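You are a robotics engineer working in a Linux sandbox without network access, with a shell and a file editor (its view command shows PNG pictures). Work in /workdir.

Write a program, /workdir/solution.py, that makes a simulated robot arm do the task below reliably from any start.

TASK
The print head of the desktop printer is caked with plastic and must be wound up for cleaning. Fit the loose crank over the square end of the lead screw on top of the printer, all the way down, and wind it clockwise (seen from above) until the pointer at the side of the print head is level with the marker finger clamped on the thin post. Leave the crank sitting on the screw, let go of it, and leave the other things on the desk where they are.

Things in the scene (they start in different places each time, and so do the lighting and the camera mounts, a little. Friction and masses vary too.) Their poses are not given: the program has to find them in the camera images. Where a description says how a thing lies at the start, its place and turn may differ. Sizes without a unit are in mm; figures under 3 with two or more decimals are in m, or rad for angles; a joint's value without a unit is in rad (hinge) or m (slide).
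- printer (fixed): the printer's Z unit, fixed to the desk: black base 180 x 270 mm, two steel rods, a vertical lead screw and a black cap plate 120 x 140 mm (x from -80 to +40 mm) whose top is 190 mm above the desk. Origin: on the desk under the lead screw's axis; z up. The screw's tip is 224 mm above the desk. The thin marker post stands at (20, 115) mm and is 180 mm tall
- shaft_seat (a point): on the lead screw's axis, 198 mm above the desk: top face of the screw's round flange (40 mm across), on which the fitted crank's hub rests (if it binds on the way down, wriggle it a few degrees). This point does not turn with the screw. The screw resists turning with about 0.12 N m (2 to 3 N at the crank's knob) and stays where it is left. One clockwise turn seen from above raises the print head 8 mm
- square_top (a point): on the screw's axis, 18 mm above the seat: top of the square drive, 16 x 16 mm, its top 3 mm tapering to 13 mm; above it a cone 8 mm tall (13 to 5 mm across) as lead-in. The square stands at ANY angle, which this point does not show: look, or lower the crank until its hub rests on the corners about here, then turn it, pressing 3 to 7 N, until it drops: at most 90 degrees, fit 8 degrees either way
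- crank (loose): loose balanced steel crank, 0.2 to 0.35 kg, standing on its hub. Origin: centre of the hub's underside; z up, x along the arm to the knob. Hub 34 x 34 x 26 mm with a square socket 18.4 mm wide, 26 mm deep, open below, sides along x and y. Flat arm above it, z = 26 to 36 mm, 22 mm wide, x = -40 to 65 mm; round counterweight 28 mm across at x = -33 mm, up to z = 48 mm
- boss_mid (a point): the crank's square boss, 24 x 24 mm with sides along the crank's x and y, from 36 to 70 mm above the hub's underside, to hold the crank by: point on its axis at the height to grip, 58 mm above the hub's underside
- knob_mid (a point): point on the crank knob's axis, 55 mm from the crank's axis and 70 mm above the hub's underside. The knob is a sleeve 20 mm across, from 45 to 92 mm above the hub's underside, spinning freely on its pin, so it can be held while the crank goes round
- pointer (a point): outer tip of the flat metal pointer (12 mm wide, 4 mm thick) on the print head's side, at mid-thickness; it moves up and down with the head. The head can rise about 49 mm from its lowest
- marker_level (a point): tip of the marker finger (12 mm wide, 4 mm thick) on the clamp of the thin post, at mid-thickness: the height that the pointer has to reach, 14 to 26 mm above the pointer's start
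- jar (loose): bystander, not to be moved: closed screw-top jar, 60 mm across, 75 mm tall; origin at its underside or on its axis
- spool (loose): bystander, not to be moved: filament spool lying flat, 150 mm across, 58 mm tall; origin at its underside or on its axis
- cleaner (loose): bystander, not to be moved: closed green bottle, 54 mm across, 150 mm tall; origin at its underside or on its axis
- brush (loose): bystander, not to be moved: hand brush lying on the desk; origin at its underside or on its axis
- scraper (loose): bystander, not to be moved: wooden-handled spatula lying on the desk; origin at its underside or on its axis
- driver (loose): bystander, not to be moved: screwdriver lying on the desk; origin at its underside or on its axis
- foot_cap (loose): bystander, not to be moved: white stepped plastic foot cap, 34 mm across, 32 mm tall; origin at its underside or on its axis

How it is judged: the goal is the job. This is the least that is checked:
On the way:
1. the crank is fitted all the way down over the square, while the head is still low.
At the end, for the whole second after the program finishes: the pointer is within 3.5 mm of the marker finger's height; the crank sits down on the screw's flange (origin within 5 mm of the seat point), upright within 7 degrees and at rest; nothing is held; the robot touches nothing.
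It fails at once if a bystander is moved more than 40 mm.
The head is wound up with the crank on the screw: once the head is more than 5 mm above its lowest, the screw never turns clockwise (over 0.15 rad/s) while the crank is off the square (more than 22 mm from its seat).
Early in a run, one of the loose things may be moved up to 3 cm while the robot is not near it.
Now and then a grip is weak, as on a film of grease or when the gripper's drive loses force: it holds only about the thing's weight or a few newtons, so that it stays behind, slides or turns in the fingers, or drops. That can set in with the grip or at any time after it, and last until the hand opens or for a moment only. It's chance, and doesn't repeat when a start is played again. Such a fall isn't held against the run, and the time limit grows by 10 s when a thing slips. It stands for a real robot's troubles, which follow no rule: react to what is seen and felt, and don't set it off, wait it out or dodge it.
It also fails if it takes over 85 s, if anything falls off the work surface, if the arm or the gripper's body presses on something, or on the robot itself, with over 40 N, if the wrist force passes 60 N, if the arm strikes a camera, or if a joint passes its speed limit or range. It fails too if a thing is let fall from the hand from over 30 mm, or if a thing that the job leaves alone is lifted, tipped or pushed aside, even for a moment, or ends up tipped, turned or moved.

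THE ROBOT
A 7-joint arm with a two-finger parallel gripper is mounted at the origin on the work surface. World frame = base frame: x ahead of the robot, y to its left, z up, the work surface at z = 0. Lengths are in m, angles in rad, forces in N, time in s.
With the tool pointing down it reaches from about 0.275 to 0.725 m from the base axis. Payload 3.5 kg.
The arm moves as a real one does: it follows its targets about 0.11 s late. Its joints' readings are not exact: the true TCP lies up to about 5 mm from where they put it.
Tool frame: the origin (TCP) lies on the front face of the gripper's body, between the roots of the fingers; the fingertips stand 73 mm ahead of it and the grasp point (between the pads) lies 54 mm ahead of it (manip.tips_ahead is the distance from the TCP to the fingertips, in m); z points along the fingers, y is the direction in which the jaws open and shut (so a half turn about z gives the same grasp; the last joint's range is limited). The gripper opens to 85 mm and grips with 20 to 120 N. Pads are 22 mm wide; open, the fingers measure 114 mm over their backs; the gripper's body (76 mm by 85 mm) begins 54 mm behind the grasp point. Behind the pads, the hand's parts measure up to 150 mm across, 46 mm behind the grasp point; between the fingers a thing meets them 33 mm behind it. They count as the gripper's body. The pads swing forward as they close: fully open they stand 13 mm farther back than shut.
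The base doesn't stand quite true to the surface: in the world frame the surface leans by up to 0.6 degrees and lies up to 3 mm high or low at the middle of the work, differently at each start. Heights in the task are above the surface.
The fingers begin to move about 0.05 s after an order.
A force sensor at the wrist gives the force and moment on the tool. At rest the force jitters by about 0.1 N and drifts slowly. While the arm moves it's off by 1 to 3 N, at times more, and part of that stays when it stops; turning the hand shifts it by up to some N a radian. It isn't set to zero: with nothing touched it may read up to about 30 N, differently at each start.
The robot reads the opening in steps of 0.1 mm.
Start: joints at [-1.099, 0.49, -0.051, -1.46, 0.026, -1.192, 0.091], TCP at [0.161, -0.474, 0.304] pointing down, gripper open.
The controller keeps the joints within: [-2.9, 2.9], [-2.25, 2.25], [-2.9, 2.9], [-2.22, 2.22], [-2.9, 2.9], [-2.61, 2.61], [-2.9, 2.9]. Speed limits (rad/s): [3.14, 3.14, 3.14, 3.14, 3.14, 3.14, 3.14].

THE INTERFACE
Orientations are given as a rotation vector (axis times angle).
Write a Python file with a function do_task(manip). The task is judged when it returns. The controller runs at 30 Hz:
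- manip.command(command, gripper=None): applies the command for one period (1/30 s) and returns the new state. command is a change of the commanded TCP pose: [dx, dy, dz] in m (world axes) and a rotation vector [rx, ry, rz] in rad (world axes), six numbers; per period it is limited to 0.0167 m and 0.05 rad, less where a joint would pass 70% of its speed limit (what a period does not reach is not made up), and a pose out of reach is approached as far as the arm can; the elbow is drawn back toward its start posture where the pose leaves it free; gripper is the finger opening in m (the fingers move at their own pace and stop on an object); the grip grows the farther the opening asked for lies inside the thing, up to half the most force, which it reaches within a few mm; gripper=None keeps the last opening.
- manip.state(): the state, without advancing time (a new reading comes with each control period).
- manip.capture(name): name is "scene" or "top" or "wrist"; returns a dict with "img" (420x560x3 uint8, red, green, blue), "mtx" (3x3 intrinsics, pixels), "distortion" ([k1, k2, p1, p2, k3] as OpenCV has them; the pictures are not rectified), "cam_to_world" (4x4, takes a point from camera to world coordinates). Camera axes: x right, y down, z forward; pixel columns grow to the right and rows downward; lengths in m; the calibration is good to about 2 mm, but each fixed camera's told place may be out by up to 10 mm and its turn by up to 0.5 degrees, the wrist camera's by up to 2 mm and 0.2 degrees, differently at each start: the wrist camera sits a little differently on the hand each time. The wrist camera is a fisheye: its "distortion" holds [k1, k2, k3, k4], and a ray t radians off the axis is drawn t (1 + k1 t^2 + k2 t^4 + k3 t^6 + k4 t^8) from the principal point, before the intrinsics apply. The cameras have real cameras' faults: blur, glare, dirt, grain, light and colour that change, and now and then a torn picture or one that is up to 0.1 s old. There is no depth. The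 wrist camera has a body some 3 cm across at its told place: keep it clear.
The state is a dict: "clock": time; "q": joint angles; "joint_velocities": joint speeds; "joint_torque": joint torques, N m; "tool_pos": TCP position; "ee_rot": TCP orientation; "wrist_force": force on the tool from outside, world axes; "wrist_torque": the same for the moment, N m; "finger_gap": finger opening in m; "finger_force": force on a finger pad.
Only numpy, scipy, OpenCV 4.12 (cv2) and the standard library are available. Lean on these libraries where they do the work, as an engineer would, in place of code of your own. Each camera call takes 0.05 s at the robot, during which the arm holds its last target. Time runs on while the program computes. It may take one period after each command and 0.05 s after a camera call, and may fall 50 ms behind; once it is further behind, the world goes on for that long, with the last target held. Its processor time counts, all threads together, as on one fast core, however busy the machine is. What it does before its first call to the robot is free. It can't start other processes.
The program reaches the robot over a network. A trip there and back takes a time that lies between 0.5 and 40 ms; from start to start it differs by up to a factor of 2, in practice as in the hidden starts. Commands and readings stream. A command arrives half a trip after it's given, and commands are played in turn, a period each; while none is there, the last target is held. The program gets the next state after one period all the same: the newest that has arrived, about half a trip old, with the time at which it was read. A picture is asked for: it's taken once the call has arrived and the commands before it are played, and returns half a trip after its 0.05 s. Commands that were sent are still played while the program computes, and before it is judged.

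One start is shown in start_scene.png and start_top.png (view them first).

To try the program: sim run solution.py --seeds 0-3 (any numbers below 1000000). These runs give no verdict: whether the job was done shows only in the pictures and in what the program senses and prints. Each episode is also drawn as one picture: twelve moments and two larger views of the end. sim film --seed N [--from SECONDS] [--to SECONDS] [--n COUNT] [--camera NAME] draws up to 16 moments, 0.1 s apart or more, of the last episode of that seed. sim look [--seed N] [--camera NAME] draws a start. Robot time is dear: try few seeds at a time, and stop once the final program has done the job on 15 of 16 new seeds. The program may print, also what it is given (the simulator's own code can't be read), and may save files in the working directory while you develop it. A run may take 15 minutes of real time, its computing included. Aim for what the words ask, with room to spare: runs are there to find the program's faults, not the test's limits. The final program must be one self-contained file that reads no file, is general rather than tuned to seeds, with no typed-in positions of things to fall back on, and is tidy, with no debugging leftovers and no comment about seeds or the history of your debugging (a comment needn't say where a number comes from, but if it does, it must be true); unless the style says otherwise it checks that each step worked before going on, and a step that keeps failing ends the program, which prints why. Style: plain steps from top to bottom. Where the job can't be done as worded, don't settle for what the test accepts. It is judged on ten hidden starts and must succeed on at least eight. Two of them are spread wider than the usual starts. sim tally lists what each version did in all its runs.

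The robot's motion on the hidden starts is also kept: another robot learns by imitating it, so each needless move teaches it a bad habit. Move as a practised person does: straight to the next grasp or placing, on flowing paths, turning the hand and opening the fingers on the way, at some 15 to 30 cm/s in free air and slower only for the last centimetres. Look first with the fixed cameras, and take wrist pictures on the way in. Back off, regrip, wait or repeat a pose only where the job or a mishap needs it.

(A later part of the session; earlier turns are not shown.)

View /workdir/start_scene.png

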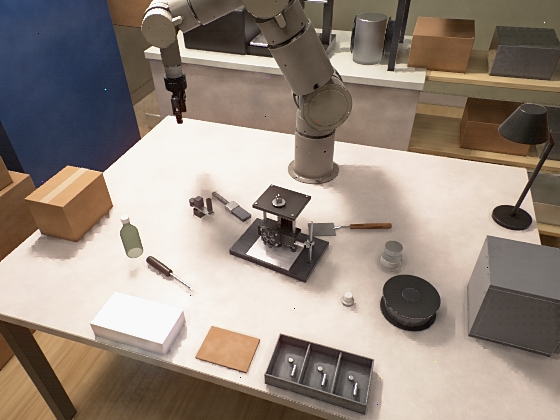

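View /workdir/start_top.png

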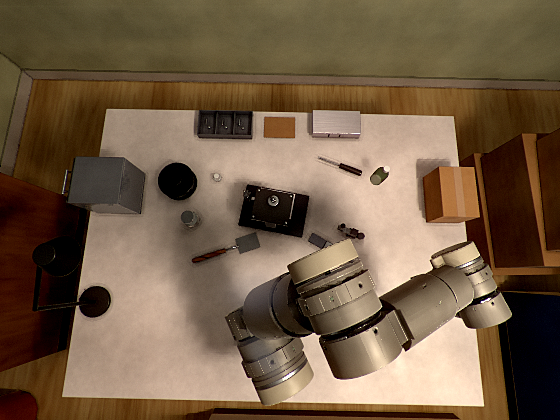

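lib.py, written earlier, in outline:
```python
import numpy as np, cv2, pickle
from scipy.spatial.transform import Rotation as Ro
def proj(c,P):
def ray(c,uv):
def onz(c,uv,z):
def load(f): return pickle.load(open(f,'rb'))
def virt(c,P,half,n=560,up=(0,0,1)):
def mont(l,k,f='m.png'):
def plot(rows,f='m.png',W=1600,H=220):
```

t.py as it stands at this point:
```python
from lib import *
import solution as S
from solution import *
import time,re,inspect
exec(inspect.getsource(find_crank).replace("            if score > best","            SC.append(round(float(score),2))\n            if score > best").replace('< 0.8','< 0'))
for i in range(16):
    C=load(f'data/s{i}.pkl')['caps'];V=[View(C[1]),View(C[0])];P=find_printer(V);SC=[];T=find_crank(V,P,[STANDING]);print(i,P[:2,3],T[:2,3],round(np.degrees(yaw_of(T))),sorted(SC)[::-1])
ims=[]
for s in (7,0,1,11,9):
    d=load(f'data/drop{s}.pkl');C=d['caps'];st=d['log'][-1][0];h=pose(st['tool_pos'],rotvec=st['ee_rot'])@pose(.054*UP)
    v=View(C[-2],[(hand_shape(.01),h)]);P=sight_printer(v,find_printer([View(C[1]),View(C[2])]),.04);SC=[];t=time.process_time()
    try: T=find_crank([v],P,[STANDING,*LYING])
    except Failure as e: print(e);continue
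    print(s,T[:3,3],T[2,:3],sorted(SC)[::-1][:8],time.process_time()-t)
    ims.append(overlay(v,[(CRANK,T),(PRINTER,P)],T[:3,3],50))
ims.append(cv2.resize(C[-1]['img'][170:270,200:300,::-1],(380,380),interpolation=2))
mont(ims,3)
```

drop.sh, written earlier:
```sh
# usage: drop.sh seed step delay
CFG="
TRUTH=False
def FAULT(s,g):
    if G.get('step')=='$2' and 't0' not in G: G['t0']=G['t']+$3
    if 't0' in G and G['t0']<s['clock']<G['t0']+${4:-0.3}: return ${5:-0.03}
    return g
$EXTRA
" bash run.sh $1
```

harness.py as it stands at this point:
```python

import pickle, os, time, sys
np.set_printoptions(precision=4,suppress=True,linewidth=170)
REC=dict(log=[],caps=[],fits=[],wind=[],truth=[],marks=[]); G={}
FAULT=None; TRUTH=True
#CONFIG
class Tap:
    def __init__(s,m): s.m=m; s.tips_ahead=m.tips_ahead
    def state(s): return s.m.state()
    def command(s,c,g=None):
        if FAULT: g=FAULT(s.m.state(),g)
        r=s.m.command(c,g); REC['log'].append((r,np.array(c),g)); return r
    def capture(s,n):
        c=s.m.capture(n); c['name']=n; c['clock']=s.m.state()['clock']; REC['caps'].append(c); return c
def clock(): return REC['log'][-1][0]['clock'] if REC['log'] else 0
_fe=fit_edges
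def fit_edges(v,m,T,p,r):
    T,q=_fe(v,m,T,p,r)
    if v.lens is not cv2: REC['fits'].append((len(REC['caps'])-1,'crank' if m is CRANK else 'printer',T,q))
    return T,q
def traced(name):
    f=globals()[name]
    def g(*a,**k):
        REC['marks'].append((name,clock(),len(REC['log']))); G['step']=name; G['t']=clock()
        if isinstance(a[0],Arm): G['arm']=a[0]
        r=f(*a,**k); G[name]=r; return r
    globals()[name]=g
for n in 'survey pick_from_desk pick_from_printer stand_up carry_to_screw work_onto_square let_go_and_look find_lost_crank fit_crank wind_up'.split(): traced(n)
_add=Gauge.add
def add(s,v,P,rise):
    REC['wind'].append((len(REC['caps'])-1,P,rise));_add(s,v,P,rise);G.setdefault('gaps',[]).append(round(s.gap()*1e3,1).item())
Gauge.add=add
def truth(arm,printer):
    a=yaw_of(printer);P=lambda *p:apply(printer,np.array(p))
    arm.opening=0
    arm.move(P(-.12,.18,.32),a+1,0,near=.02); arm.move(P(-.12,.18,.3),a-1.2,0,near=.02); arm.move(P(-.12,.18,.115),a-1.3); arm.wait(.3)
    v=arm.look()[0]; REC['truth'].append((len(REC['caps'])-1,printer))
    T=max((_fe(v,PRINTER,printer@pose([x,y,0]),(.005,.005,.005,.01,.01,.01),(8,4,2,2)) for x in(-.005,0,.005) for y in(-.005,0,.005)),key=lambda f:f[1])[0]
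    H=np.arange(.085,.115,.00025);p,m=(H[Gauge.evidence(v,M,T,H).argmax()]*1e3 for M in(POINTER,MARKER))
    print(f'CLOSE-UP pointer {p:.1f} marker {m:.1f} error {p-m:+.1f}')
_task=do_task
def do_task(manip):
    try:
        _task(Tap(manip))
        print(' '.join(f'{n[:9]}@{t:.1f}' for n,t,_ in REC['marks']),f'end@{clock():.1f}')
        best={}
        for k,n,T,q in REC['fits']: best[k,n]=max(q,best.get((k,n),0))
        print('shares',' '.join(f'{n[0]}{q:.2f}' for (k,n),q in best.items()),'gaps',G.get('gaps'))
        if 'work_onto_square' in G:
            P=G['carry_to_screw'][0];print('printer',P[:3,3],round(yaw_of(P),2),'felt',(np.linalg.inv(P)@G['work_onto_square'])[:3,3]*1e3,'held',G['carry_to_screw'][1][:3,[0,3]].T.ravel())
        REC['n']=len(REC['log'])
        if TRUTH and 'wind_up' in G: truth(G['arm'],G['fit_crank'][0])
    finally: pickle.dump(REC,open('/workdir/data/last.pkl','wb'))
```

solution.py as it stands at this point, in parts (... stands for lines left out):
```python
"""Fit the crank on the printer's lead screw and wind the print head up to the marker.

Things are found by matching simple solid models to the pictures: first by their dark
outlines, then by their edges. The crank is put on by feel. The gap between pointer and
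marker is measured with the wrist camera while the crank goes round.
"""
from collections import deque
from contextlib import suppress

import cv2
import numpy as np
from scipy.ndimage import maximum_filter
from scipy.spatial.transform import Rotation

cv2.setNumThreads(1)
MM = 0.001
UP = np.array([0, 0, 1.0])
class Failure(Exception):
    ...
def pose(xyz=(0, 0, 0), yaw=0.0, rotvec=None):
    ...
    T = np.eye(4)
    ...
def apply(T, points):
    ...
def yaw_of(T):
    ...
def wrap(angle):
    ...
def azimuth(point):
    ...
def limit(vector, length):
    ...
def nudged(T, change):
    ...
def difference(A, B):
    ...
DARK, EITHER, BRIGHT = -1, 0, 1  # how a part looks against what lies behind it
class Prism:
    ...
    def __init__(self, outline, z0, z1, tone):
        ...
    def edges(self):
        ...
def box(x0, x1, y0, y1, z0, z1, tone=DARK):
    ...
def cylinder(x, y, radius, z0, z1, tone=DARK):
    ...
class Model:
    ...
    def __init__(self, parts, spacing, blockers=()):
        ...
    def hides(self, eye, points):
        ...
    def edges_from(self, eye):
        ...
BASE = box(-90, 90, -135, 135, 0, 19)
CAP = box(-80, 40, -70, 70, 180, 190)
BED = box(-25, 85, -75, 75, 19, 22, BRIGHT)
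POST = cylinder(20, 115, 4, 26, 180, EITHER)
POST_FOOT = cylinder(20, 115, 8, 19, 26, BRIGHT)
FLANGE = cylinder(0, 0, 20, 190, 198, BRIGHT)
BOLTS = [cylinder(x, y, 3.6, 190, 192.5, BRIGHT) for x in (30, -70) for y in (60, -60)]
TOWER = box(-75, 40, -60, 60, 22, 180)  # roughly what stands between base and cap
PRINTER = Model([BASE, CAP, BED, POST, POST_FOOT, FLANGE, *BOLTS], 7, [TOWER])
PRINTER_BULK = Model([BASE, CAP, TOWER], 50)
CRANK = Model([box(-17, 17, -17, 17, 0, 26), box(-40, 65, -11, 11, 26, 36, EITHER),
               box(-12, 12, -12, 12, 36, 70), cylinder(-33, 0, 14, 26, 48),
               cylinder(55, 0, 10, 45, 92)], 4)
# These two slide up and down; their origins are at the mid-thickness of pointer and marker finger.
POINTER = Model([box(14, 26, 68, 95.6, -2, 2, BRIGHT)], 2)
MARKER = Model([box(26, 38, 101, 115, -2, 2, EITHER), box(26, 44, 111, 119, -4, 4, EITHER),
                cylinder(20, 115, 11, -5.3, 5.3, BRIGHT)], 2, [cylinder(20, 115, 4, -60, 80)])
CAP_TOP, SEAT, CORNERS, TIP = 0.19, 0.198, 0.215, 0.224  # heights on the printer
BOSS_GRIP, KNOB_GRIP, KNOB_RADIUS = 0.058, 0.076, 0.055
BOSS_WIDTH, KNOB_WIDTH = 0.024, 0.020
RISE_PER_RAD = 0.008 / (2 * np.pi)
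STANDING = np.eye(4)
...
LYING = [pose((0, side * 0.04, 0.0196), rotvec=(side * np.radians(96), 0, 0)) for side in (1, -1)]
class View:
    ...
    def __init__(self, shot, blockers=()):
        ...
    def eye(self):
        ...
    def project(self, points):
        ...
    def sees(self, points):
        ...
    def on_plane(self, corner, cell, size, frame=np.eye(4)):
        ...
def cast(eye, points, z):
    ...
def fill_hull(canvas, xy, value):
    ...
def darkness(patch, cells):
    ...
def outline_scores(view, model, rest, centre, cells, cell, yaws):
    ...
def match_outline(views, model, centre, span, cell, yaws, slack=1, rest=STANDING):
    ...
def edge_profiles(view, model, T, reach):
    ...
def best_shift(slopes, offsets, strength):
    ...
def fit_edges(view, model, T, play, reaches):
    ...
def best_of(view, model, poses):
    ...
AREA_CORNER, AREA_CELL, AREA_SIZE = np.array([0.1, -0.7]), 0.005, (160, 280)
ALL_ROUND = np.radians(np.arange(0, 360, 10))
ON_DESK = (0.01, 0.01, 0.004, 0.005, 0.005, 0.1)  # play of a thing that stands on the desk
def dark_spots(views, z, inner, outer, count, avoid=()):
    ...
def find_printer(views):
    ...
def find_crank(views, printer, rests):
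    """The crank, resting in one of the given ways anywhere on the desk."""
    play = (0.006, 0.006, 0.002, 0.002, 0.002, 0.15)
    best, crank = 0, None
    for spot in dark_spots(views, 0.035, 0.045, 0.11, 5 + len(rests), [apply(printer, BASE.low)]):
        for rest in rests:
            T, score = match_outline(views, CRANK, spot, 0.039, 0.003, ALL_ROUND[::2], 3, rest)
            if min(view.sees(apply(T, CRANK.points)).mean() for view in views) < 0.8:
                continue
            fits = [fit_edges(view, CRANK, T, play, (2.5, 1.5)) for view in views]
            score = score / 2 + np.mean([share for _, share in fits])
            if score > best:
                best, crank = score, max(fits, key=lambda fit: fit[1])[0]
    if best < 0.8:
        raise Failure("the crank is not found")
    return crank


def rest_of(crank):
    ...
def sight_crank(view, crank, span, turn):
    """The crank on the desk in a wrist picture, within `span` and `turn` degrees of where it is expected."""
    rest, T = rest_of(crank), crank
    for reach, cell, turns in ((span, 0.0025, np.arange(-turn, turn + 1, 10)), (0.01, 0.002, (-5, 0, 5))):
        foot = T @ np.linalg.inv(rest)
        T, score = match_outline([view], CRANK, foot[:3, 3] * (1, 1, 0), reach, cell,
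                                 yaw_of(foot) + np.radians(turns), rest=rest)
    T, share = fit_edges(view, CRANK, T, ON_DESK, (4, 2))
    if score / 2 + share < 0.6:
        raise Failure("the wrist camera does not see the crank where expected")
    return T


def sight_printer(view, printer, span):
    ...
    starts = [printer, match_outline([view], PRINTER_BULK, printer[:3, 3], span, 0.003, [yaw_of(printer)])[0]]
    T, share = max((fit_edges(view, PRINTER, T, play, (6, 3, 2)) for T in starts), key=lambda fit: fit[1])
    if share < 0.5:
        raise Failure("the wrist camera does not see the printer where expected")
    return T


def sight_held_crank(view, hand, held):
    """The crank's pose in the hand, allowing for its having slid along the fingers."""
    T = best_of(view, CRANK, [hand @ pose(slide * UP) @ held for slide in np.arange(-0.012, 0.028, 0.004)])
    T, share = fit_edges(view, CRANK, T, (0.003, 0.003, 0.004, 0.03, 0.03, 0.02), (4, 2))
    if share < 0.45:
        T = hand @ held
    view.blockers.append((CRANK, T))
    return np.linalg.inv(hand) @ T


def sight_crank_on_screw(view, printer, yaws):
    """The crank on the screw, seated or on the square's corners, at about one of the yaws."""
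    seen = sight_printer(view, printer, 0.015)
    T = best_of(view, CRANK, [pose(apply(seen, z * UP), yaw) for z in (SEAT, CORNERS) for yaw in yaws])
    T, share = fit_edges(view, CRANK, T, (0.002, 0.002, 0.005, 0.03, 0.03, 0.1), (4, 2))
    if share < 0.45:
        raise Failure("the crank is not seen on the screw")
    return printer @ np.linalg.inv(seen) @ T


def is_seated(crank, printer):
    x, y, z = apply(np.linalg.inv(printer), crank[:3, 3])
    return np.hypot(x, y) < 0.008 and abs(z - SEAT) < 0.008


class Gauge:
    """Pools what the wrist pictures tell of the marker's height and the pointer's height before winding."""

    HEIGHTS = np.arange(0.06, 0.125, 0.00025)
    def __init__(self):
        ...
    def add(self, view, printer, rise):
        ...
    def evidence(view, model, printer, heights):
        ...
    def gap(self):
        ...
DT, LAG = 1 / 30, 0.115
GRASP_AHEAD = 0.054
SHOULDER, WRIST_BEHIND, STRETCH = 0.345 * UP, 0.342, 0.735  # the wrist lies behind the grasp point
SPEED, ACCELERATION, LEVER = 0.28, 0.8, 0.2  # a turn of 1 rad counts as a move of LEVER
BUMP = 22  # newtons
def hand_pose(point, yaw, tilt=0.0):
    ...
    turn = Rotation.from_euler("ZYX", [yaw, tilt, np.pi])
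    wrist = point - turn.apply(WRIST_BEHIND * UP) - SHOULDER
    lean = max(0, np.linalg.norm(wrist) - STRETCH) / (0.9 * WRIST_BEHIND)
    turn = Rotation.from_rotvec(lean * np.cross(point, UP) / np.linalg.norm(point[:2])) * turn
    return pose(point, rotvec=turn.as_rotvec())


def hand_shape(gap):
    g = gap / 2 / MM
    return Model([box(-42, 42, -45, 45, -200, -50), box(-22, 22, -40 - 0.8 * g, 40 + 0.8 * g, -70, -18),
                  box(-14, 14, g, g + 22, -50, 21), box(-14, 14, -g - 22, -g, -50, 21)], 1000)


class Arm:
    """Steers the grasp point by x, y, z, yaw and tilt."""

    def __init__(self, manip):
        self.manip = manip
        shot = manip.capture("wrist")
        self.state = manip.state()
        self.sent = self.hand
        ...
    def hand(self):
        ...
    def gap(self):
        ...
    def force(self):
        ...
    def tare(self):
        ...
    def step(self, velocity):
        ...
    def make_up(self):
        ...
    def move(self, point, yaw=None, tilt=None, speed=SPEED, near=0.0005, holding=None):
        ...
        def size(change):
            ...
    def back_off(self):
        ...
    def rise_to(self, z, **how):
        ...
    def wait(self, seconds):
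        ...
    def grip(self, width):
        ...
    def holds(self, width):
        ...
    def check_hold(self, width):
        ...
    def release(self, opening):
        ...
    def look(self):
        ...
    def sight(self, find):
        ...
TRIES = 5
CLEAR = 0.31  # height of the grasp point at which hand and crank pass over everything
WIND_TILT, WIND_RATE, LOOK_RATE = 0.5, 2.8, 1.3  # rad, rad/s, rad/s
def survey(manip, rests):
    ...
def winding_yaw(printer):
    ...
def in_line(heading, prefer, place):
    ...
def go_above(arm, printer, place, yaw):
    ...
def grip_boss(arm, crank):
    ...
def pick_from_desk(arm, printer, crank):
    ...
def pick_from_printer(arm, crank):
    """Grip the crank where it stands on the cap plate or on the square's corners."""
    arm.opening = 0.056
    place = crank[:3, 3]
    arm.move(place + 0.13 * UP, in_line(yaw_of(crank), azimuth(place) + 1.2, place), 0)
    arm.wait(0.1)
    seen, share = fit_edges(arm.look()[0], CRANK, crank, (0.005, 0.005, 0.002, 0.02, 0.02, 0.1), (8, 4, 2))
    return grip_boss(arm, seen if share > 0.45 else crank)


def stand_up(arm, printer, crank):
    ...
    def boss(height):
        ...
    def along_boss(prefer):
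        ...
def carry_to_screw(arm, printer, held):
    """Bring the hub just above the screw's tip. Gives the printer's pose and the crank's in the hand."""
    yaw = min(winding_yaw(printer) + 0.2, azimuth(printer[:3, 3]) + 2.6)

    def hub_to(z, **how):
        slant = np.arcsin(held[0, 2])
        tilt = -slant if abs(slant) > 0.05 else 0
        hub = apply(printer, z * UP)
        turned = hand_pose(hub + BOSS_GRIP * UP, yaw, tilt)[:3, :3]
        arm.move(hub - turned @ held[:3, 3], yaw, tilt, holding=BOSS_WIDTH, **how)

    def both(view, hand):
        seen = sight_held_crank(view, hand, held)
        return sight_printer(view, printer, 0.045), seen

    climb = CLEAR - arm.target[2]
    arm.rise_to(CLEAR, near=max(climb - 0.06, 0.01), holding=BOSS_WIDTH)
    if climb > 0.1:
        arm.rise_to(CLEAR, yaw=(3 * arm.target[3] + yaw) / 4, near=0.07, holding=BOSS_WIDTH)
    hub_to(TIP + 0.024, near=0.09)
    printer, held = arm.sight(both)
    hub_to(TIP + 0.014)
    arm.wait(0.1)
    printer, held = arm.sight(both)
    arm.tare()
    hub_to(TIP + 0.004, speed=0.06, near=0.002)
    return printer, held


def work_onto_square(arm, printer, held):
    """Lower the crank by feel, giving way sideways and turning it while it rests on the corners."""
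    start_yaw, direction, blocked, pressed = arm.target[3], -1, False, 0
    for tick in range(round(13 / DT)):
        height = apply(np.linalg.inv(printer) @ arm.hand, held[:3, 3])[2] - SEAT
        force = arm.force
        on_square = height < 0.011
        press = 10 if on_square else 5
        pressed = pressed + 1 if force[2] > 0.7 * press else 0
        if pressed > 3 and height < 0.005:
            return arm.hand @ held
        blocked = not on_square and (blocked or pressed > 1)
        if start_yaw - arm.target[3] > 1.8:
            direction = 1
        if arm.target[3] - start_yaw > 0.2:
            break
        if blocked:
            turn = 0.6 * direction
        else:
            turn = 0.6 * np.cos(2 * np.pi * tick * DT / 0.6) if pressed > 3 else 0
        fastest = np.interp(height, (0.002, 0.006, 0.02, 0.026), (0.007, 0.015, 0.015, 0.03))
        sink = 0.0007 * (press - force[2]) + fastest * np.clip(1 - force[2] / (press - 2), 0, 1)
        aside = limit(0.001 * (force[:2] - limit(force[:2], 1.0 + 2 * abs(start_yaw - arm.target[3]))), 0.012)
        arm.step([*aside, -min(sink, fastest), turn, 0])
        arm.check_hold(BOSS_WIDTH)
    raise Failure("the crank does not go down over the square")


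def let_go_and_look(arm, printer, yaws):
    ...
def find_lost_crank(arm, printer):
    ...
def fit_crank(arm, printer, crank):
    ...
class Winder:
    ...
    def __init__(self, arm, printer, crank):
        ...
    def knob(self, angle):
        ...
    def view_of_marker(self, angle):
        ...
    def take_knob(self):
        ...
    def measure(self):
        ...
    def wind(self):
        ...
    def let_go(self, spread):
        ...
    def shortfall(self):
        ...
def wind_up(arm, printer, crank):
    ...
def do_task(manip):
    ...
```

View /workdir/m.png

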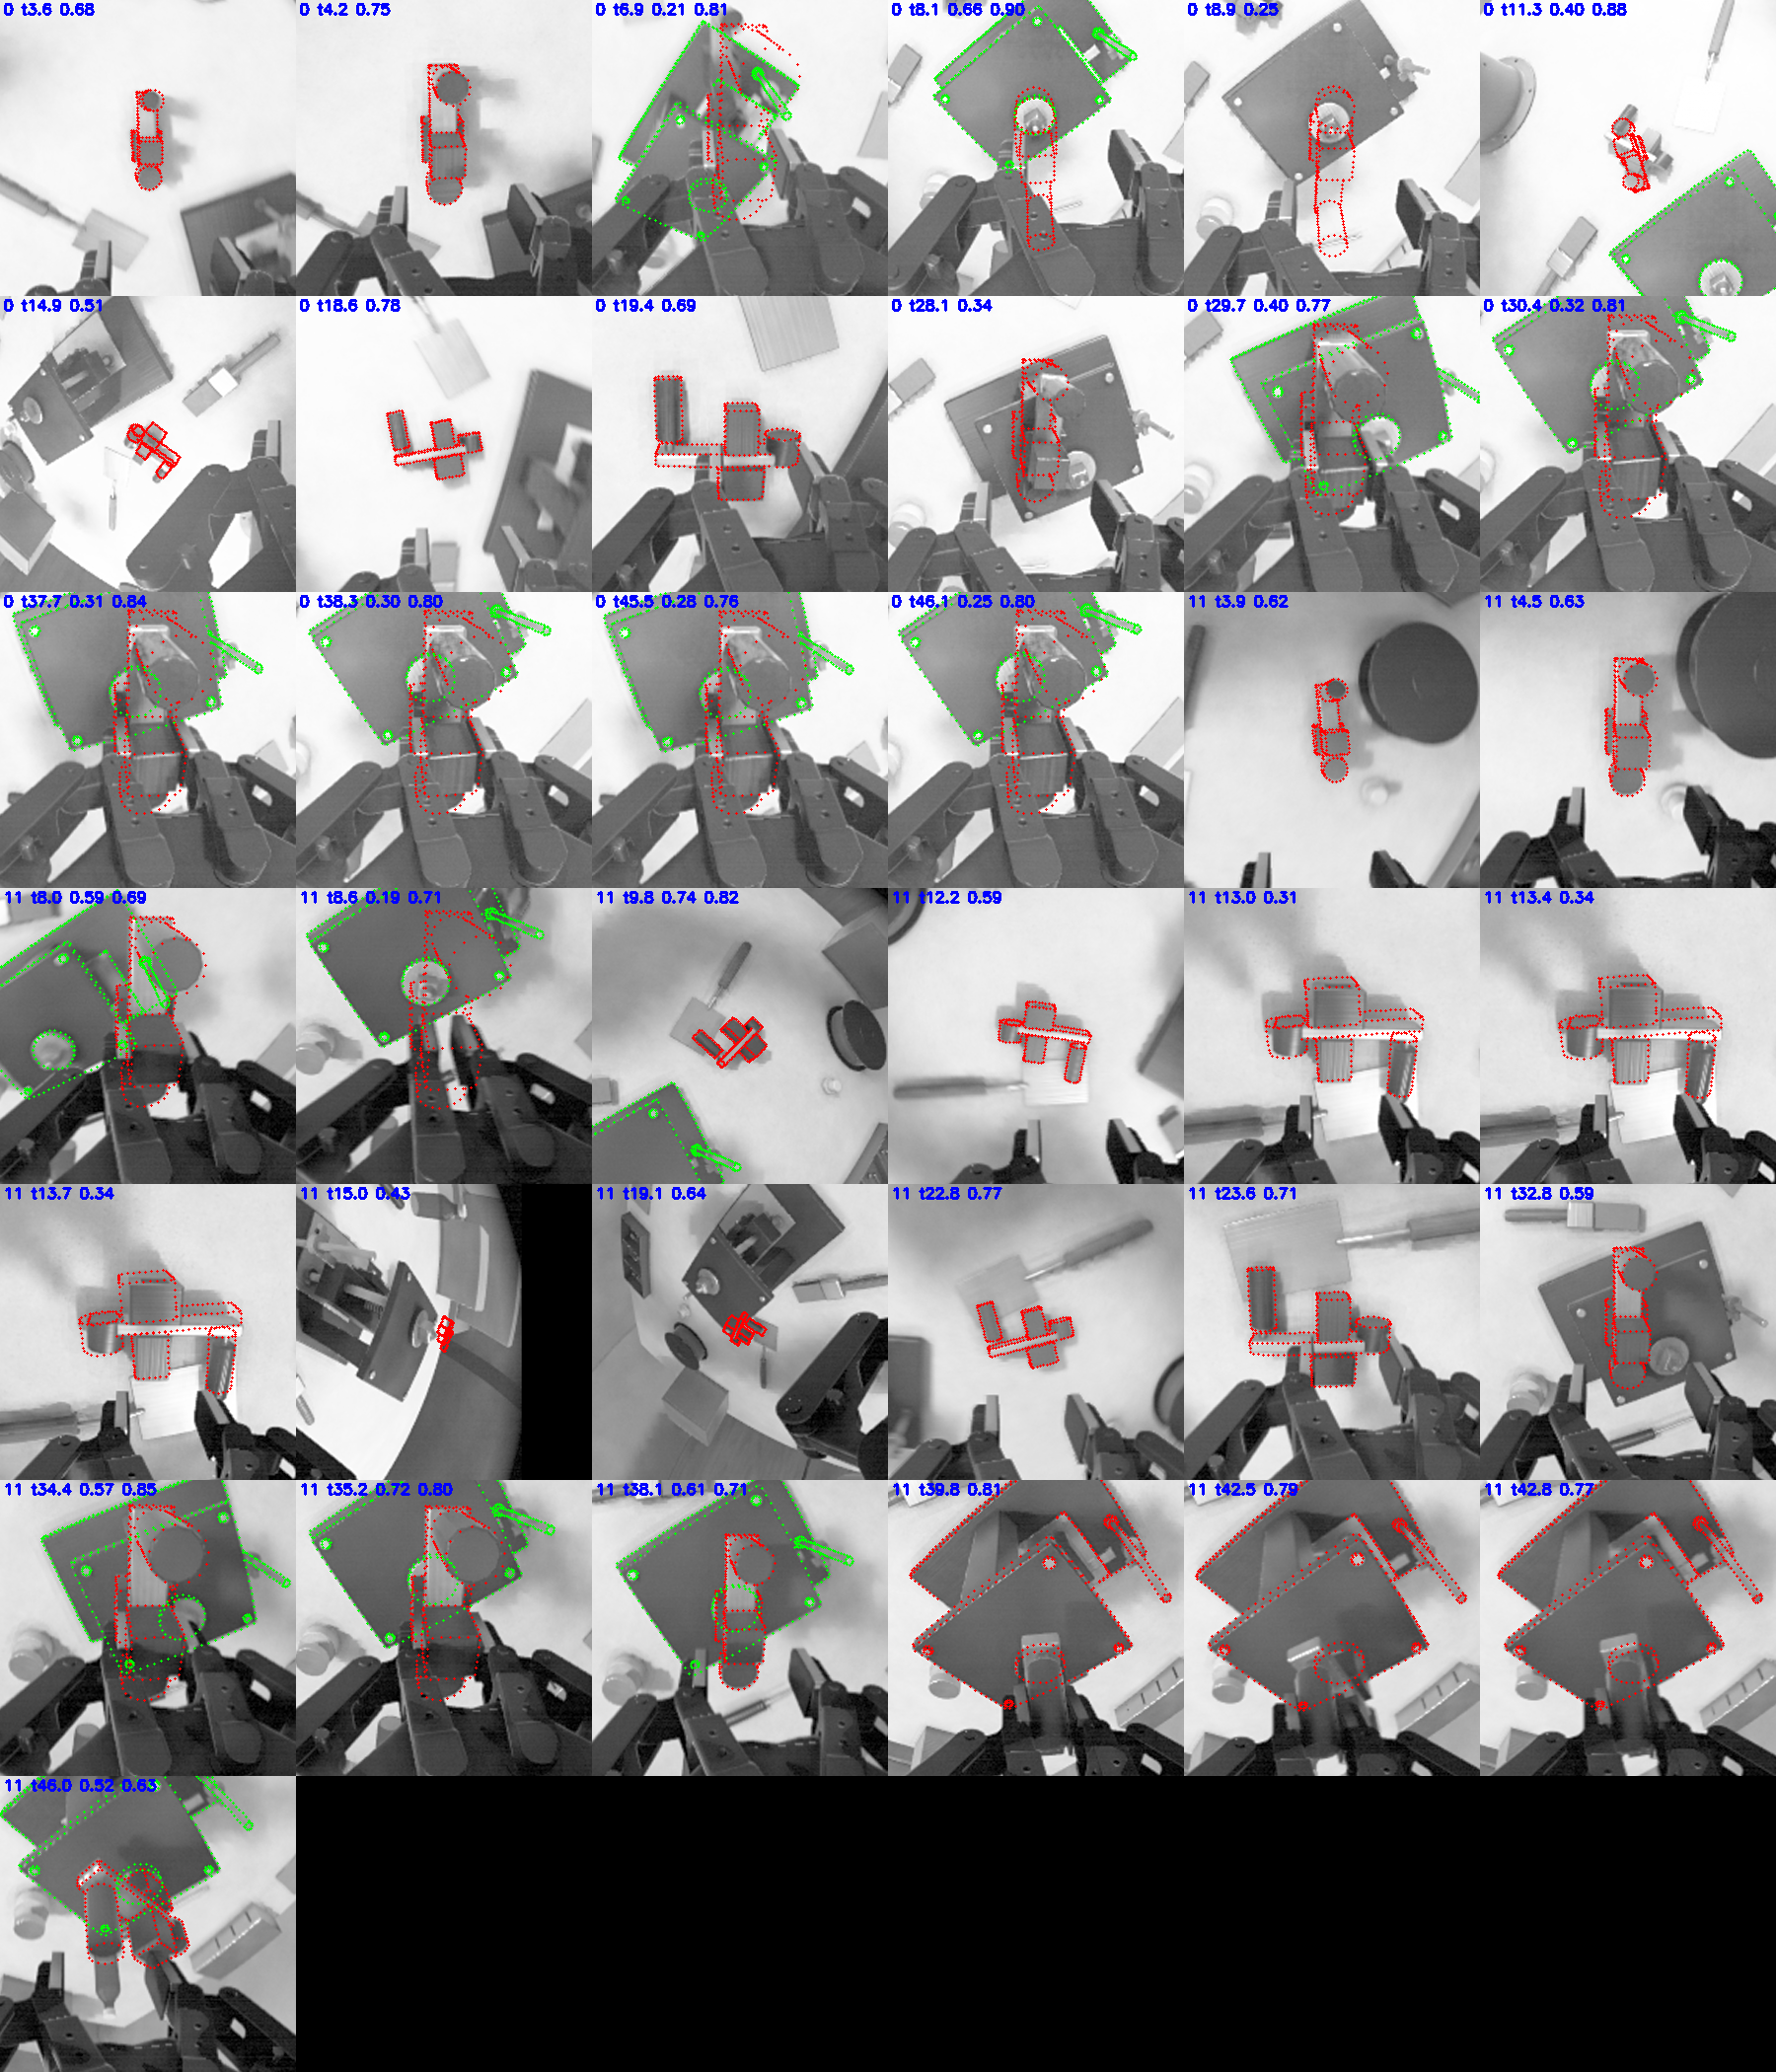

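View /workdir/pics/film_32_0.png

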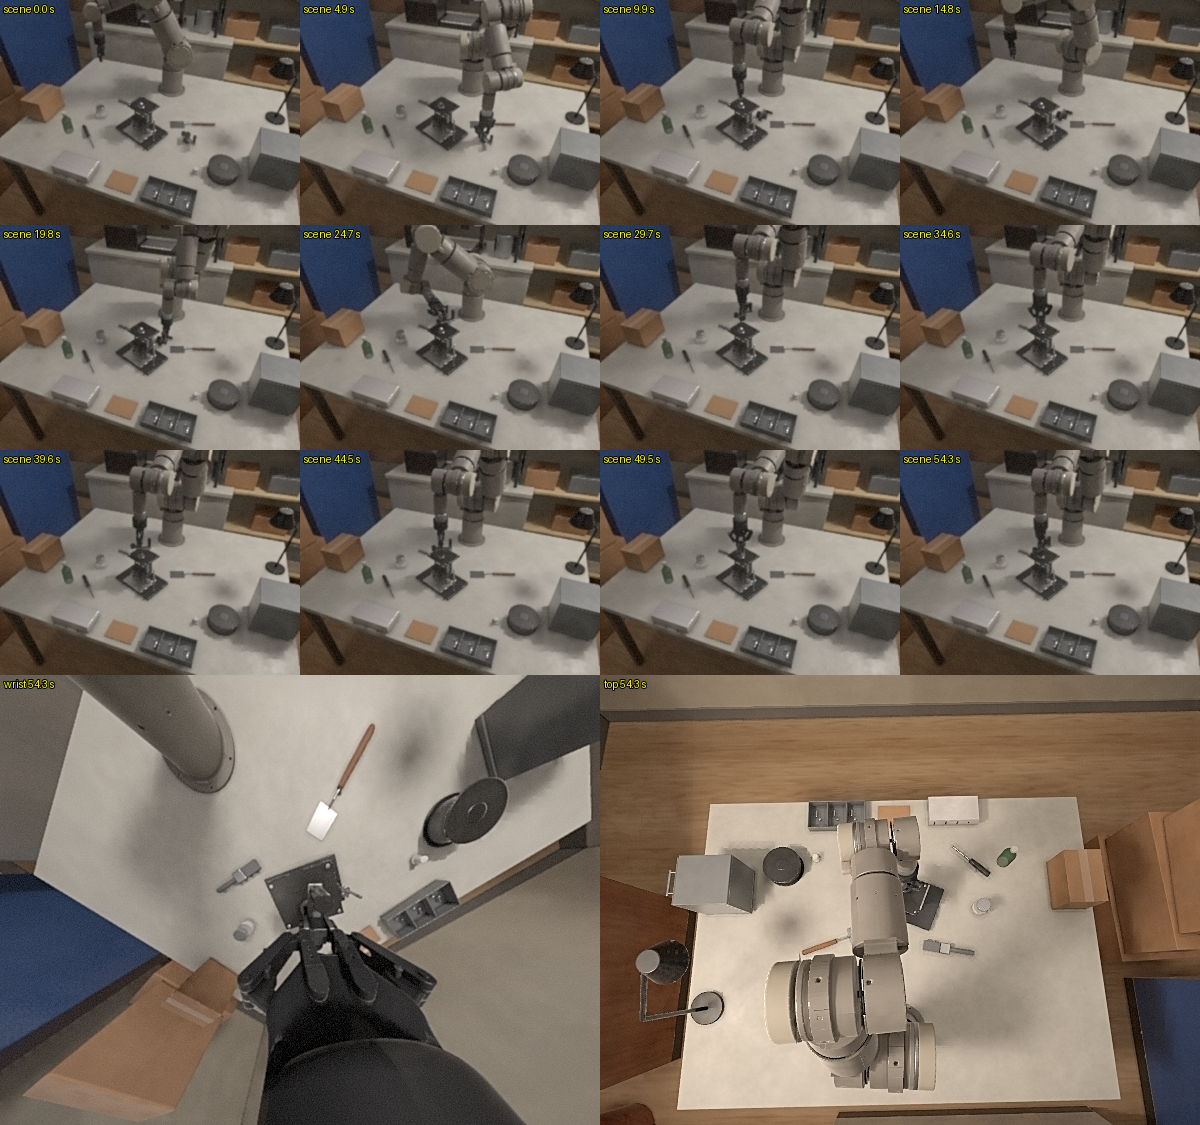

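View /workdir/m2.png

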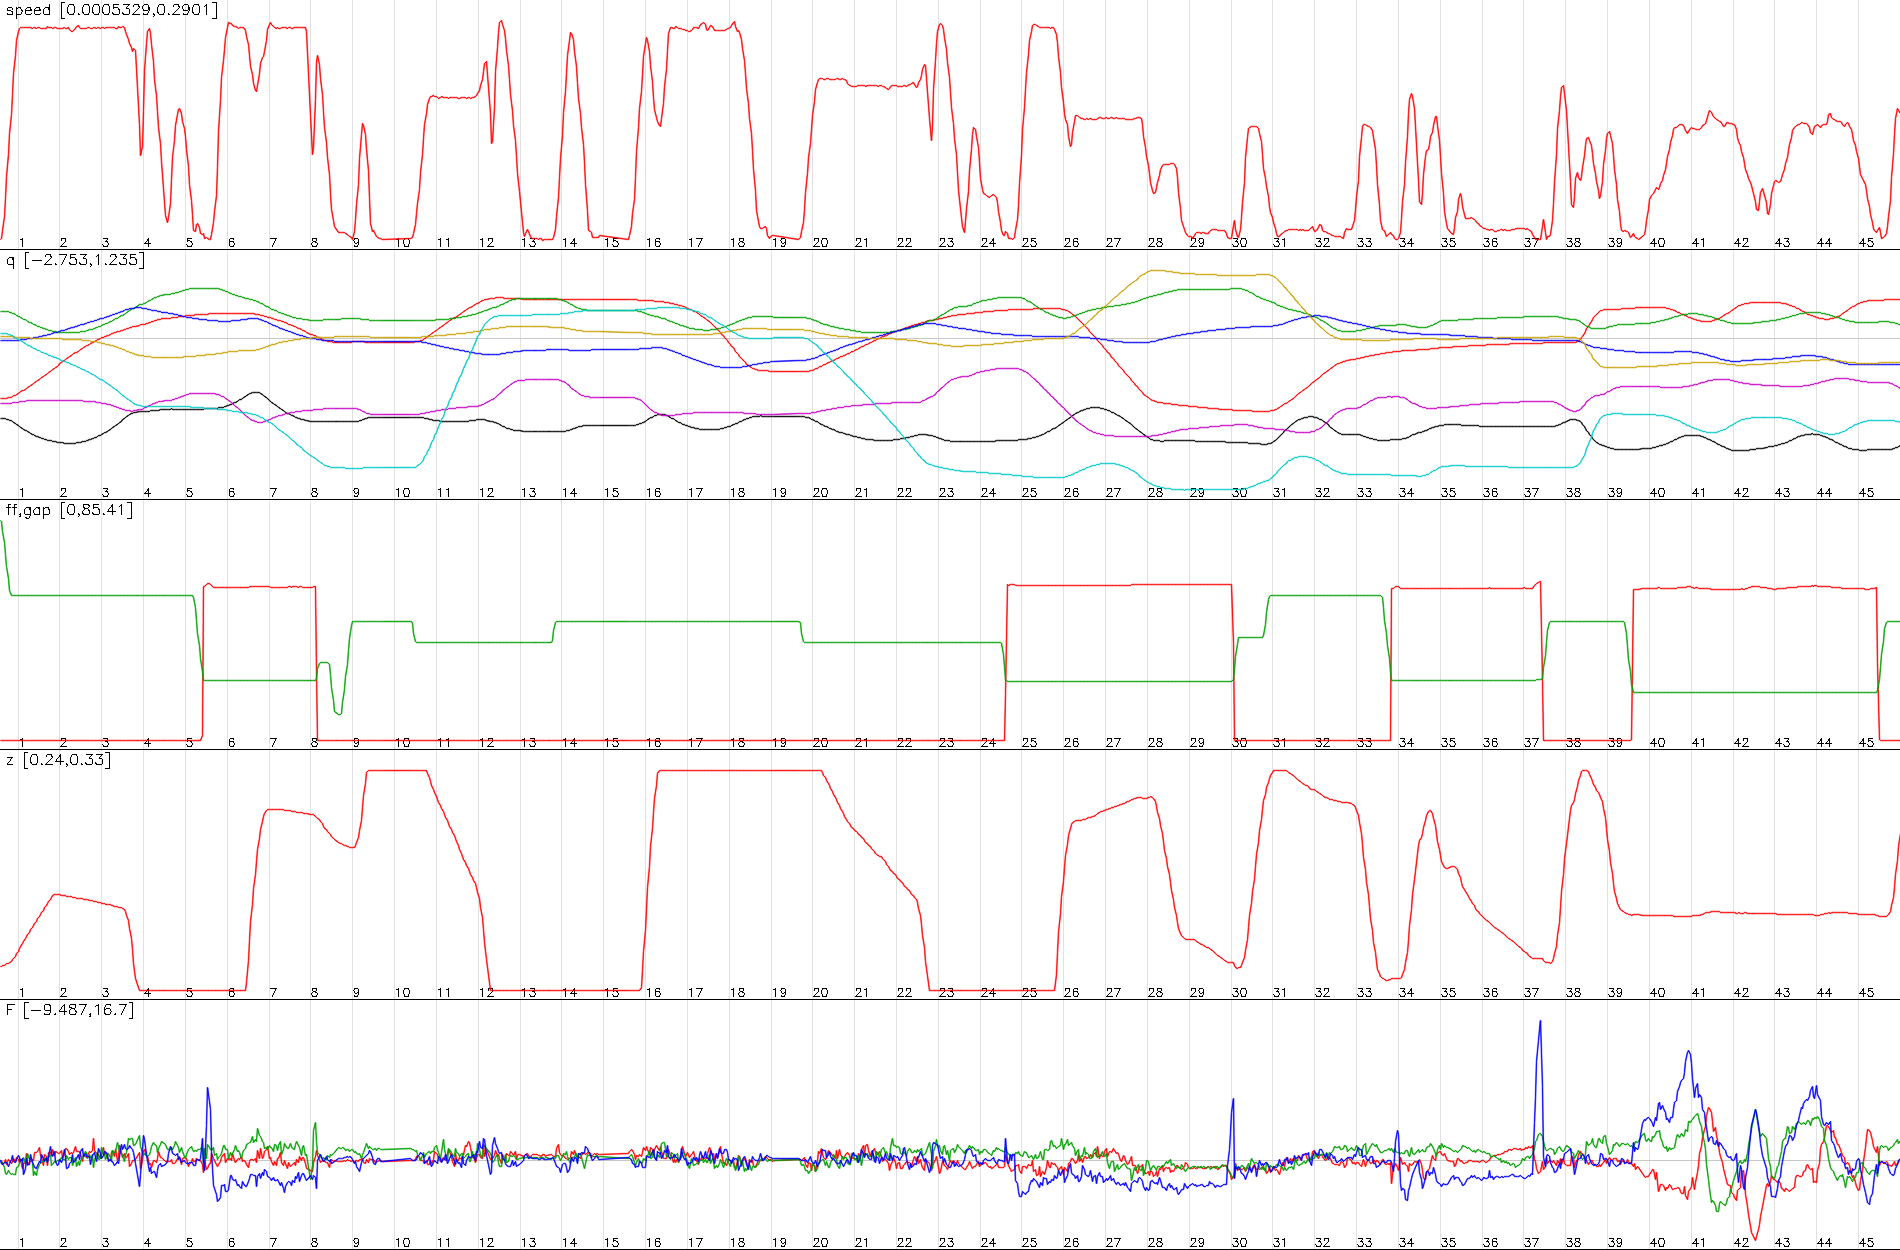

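```bash
cd /workdir; cp data/r0.pkl data/d0.pkl; cp data/r11.pkl data/d11.pkl; cat > t.py <<'E'
from lib import *
from solution import *
d=load('data/d0.pkl');ims=[]
mount=np.array([[-0.0004,-0.9506,-0.3105,0.0798],[1,-0.0006,0.0007,-0.0224],[-0.0008,-0.3105,0.9506,-0.1233],[0,0,0,1]])
for k,n,T,q in d['fits']:
    c=d['caps'][k]
    if n=='crank' and 27<c['clock']<31:
        h=c['cam_to_world']@np.linalg.inv(mount);v=View(c,[(hand_shape(.056 if c['clock']<29 else .024),h)])
        best=max((fit_edges(v,CRANK,nudged(T@pose(.058*UP),np.r_[h[:3,:3]@[x,0,z],h[:3,1]*a])@pose(-.058*UP),(.004,.004,.004,.05,.05,.05),(6,3,2)) for x in(-.006,0,.006) for z in(-.008,0,.008) for a in(-.2,-.1,0,.1,.2)),key=lambda f:f[1])
        print(c['clock'],q,best[1],(np.linalg.inv(h)@best[0])[:3],(np.linalg.inv(h)@T)[:3,3],best[0][:3,3],T[:3,3])
        ims+=[overlay(v,[(CRANK,best[0])],apply(T,.05*UP),80,600)]
mont(ims,3)
E
python3 t.py; sim film --seed 0 --from 23.5 --to 29.5 --n 12 --camera scene
```

View /workdir/m.png

```text
28.0917 0.3443396226415094 0.43523316062176165 [[ 0.9926 -0.0066  0.1216 -0.0036]
 [-0.0062 -1.     -0.0043  0.0068]
 [ 0.1216  0.0034 -0.9926  0.1224]] [0.0011 0.0064 0.1307] [ 0.4566 -0.0443  0.2005] [ 0.453  -0.0412  0.1921]
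29.6583 0.4016393442622951 0.7142857142857143 [[ 0.9998 -0.0192 -0.0039 -0.0074]
 [-0.0193 -0.9998 -0.0022  0.0005]
 [-0.0038  0.0022 -1.      0.0517]] [-0.0005 -0.      0.0596] [ 0.4576 -0.0521  0.2345] [ 0.4524 -0.0475  0.2266]
30.45 0.32456140350877194 0.7142857142857143 [[ 0.9999 -0.0125  0.0007 -0.0085]
 [-0.0125 -0.9999 -0.004   0.0014]
 [ 0.0007  0.004  -1.      0.0571]] [0.0006 0.0004 0.0477] [ 0.5153 -0.0448  0.2425] [ 0.5092 -0.0382  0.252 ]
picture: /workdir/pics/part_1_0.png
```

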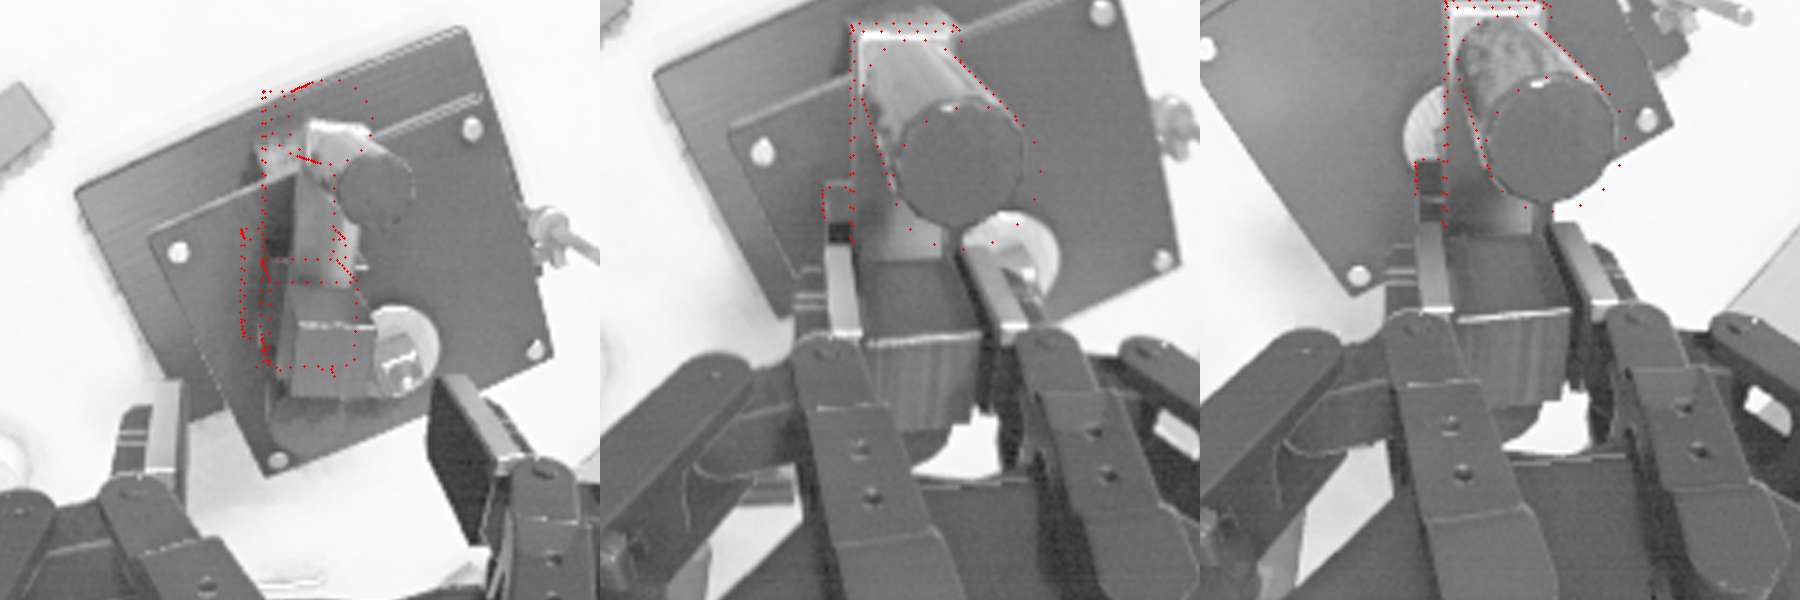

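```bash
cd /workdir; cat > e3.py <<'E'
exec(open('ed.py').read())
between("def hand_shape","class Arm",'''def hand_shape(gap):
    """The gripper, about its grasp point, as far as it hides things from the wrist camera."""
    g = gap / 2 / MM
    fingers = [box(-w, w, *sorted((side * g, side * y)), z0, z1) for side in (1, -1)
               for w, y, z0, z1 in ((13, g + 18, -50, 21), (22, 40 + 0.8 * g, -70, -18))]
    return Model([box(-42, 42, -45, 45, -200, -52), box(-18, 18, -45, 45, -60, -36), *fingers], 1000)


''')
between("def sight_held_crank","def sight_crank_on_screw",'''def sight_held_crank(view, hand, held):
    """The crank's pose in the hand; if it is not where expected, it may have slid or turned."""
    play = (0.003, 0.003, 0.004, 0.03, 0.03, 0.02)
    fits = [fit_edges(view, CRANK, hand @ held, play, (4, 2))]
    if fits[0][1] < 0.55:
        slips = product(np.arange(-0.012, 0.013, 0.004), np.arange(-0.012, 0.03, 0.005), (-0.12, 0, 0.12))
        T = best_of(view, CRANK, [hand @ pose((x, 0, z), rotvec=(0, turn, 0)) @ held for x, z, turn in slips])
        fits.append(fit_edges(view, CRANK, T, play, (4, 2)))
    T, _ = max([(hand @ held, 0.4), *fits], key=lambda fit: fit[1])
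    view.blockers.append((CRANK, T))
    return np.linalg.inv(hand) @ T


def sight_crank_on_printer(view, crank):
    """The crank, standing on top of the printer within 2 cm of where it is expected."""
    shifts = product(np.arange(-0.021, 0.022, 0.0035), repeat=2)
    T = best_of(view, CRANK, [pose((x, y, 0)) @ crank for x, y in shifts])
    T, share = fit_edges(view, CRANK, T, (0.003, 0.003, 0.003, 0.03, 0.03, 0.1), (5, 3, 2))
    if share < 0.4:
        raise Failure("the crank is not seen on top of the printer")
    return T


''')
sub("from contextlib import suppress\n","from contextlib import suppress\nfrom itertools import product\n")
sub('''    seen, share = fit_edges(arm.look()[0], CRANK, crank, (0.005, 0.005, 0.002, 0.02, 0.02, 0.1), (8, 4, 2))
    return grip_boss(arm, seen if share > 0.45 else crank)
''','''    crank = arm.sight(lambda view, _: sight_crank_on_printer(view, crank))
    arm.move([*crank[:2, 3], arm.target[2] - 0.01], near=0.002)
    return grip_boss(arm, crank)
''')
sub('''    if share < 0.45:
        raise Failure("the crank is not seen on the screw")''','''    bare = fit_edges(view, BARE_FLANGE, seen, np.full(6, 0.0005), (1.5,))[1] > 0.75
    if share < 0.4 or bare:
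        raise Failure("the crank is not seen on the screw")''')
sub("PRINTER_BULK =","BARE_FLANGE = Model([cylinder(0, 0, 20, 197.9, 198, BRIGHT)], 5)\nPRINTER_BULK =")
sub('''    T, share = fit_edges(view, CRANK, T, ON_DESK, (4, 2))
    if score''','''    play = ON_DESK if rest is STANDING else (0.01, 0.01, 0.004, 0.05, 0.05, 0.1)
    T, share = max((fit_edges(view, CRANK, start, play, (4, 2)) for start in (T, crank)), key=lambda fit: fit[1])
    if score''')
sub(".mean() for view in views) < 0.8",".mean() for view in views) < 0.7")
sub('''        blocked = not on_square and (blocked or pressed > 1)
''','''        if pressed > 45 and height > 0.022:
            raise Failure("the hub rests on the screw's tip")
        blocked = 0.011 < height < 0.022 and (blocked or pressed > 1)
''')
sub("if pressed > 3 else 0","if on_square and pressed > 3 else 0")
sub('''    hub_to(TIP + 0.024, near=0.09)
''','''    hub_to(TIP + 0.024, near=min(0.09, climb / 2 + 0.002))
''')
sub("    climb = CLEAR - arm.target[2]\n","    climb = max(CLEAR - arm.target[2], 0)\n")
save()
E
python3 e3.py
cat >> harness.py <<'E'
_fe2=fit_edges
def fit_edges(v,m,T,p,r):
    if m is BARE_FLANGE:
        x=_fe(v,m,T,p,r);G.setdefault('bare',[]).append(round(float(x[1]),2));return x
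    return _fe2(v,m,T,p,r)
E
sed -i "s/'gaps',G.get('gaps'))/'gaps',G.get('gaps'),'bare',G.get('bare'))/" harness.py
unset EXTRA; bash drop.sh 0 carry_to_screw 1.4; bash drop.sh 3 carry_to_screw 0.0 .6 .026; bash drop.sh 9 carry_to_screw 2.4;  bash drop.sh 2 wind_up 3.2 .5 .028
```

```text
seed 0: ran (38.36 s, 1.35 s of it while the program computed)
  peaks : {'wrist_N': 13.05, 'joint_speed': 0.51}
    the crank slipped out of the fingers
    done: the head is wound up by 20.8 mm
    survey@0.0 fit_crank@0.0 pick_from@0.0 carry_to_@5.2 find_lost@7.3 stand_up@8.3 pick_from@17.2 carry_to_@20.6 work_onto@22.0 let_go_an@26.1 wind_up@26.7 let_go_an@36.4 end@36.9
    shares c0.59 c0.77 c0.32 p0.75 p0.90 c0.78 c0.82 c0.81 c0.55 c0.70 p0.77 c0.66 p0.83 p0.81 c0.64 p0.71 p0.73 p0.72 p0.72 p0.68 c0.59 gaps [21.3, 21.0, 20.8, 20.8] bare [0.97, 0.32, 0.57]
    printer [ 0.5113 -0.0366  0.0025] -0.39 felt [  0.0953  -3.4206 197.688 ] held [-0.9999  0.0019 -0.0109  0.0006  0.0017  0.0593]
seed 0 drawn, picture: /workdir/pics/film_34_0.png
seed 3: ran (35.66 s, 1.42 s of it while the program computed)
  peaks : {'wrist_N': 11.73, 'joint_speed': 0.46}
    the crank slipped out of the fingers
    done: the head is wound up by 19.0 mm
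    survey@0.0 fit_crank@0.0 pick_from@0.0 carry_to_@5.3 find_lost@6.1 pick_from@11.3 carry_to_@16.2 work_onto@19.5 let_go_an@23.6 wind_up@24.2 let_go_an@33.6 end@34.2
    shares c0.42 c0.78 c0.49 c0.75 c0.48 c0.84 c0.81 p0.71 c0.81 p0.78 p0.82 c0.76 p0.65 p0.64 p0.68 p0.70 p0.68 c0.67 gaps [19.5, 19.0, 19.0, 19.0] bare [0.33, 0.42]
    printer [ 0.5983 -0.0775 -0.0008] 0.06 felt [  0.3506  -2.1336 198.0806] held [-0.9999 -0.0064 -0.0085  0.0005  0.0009  0.0616]
seed 3 drawn, picture: /workdir/pics/film_35_3.png
seed 9: ran (21.72 s, 0.73 s of it while the program computed)
  peaks : {'wrist_N': 10.61, 'joint_speed': 0.68}
    the crank slipped out of the fingers
    done: the head is wound up by 24.3 mm
    survey@0.0 fit_crank@0.0 pick_from@0.0 carry_to_@5.2 find_lost@8.3 wind_up@9.4 let_go_an@19.7 end@20.3
    shares c0.61 c0.80 c0.67 p0.77 c0.34 p0.78 p0.76 c0.68 p0.71 p0.75 p0.72 p0.68 p0.67 c0.43 gaps [24.0, 24.5, 24.3, 24.3] bare [0.35, 0.27]
seed 9 drawn, picture: /workdir/pics/film_36_9.png
seed 2: ran (51.69 s, 0.64 s of it while the program computed)
  peaks : {'wrist_N': 12.1, 'joint_speed': 0.47}
    the wrist camera does not see the crank where expected; looking again
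    the crank does not go down over the square
    the crank does not go down over the square
    the crank does not go down over the square
    the crank does not go down over the square
    the crank does not go down over the square
    stopped: fitting the crank keeps failing
    survey@0.0 fit_crank@0.0 pick_from@0.0 carry_to_@5.8 work_onto@9.3 carry_to_@16.4 work_onto@17.6 carry_to_@24.7 work_onto@26.1 carry_to_@33.2 work_onto@34.7 carry_to_@41.9 work_onto@43.1 end@50.4
    shares c0.29 c0.71 c0.66 c0.71 p0.56 c0.61 p0.81 c0.56 p0.69 c0.62 p0.79 c0.59 p0.70 c0.58 p0.78 c0.55 p0.68 c0.62 p0.81 c0.58 p0.73 c0.63 p0.77 gaps None bare None
seed 2 drawn, picture: /workdir/pics/film_37_2.png
```

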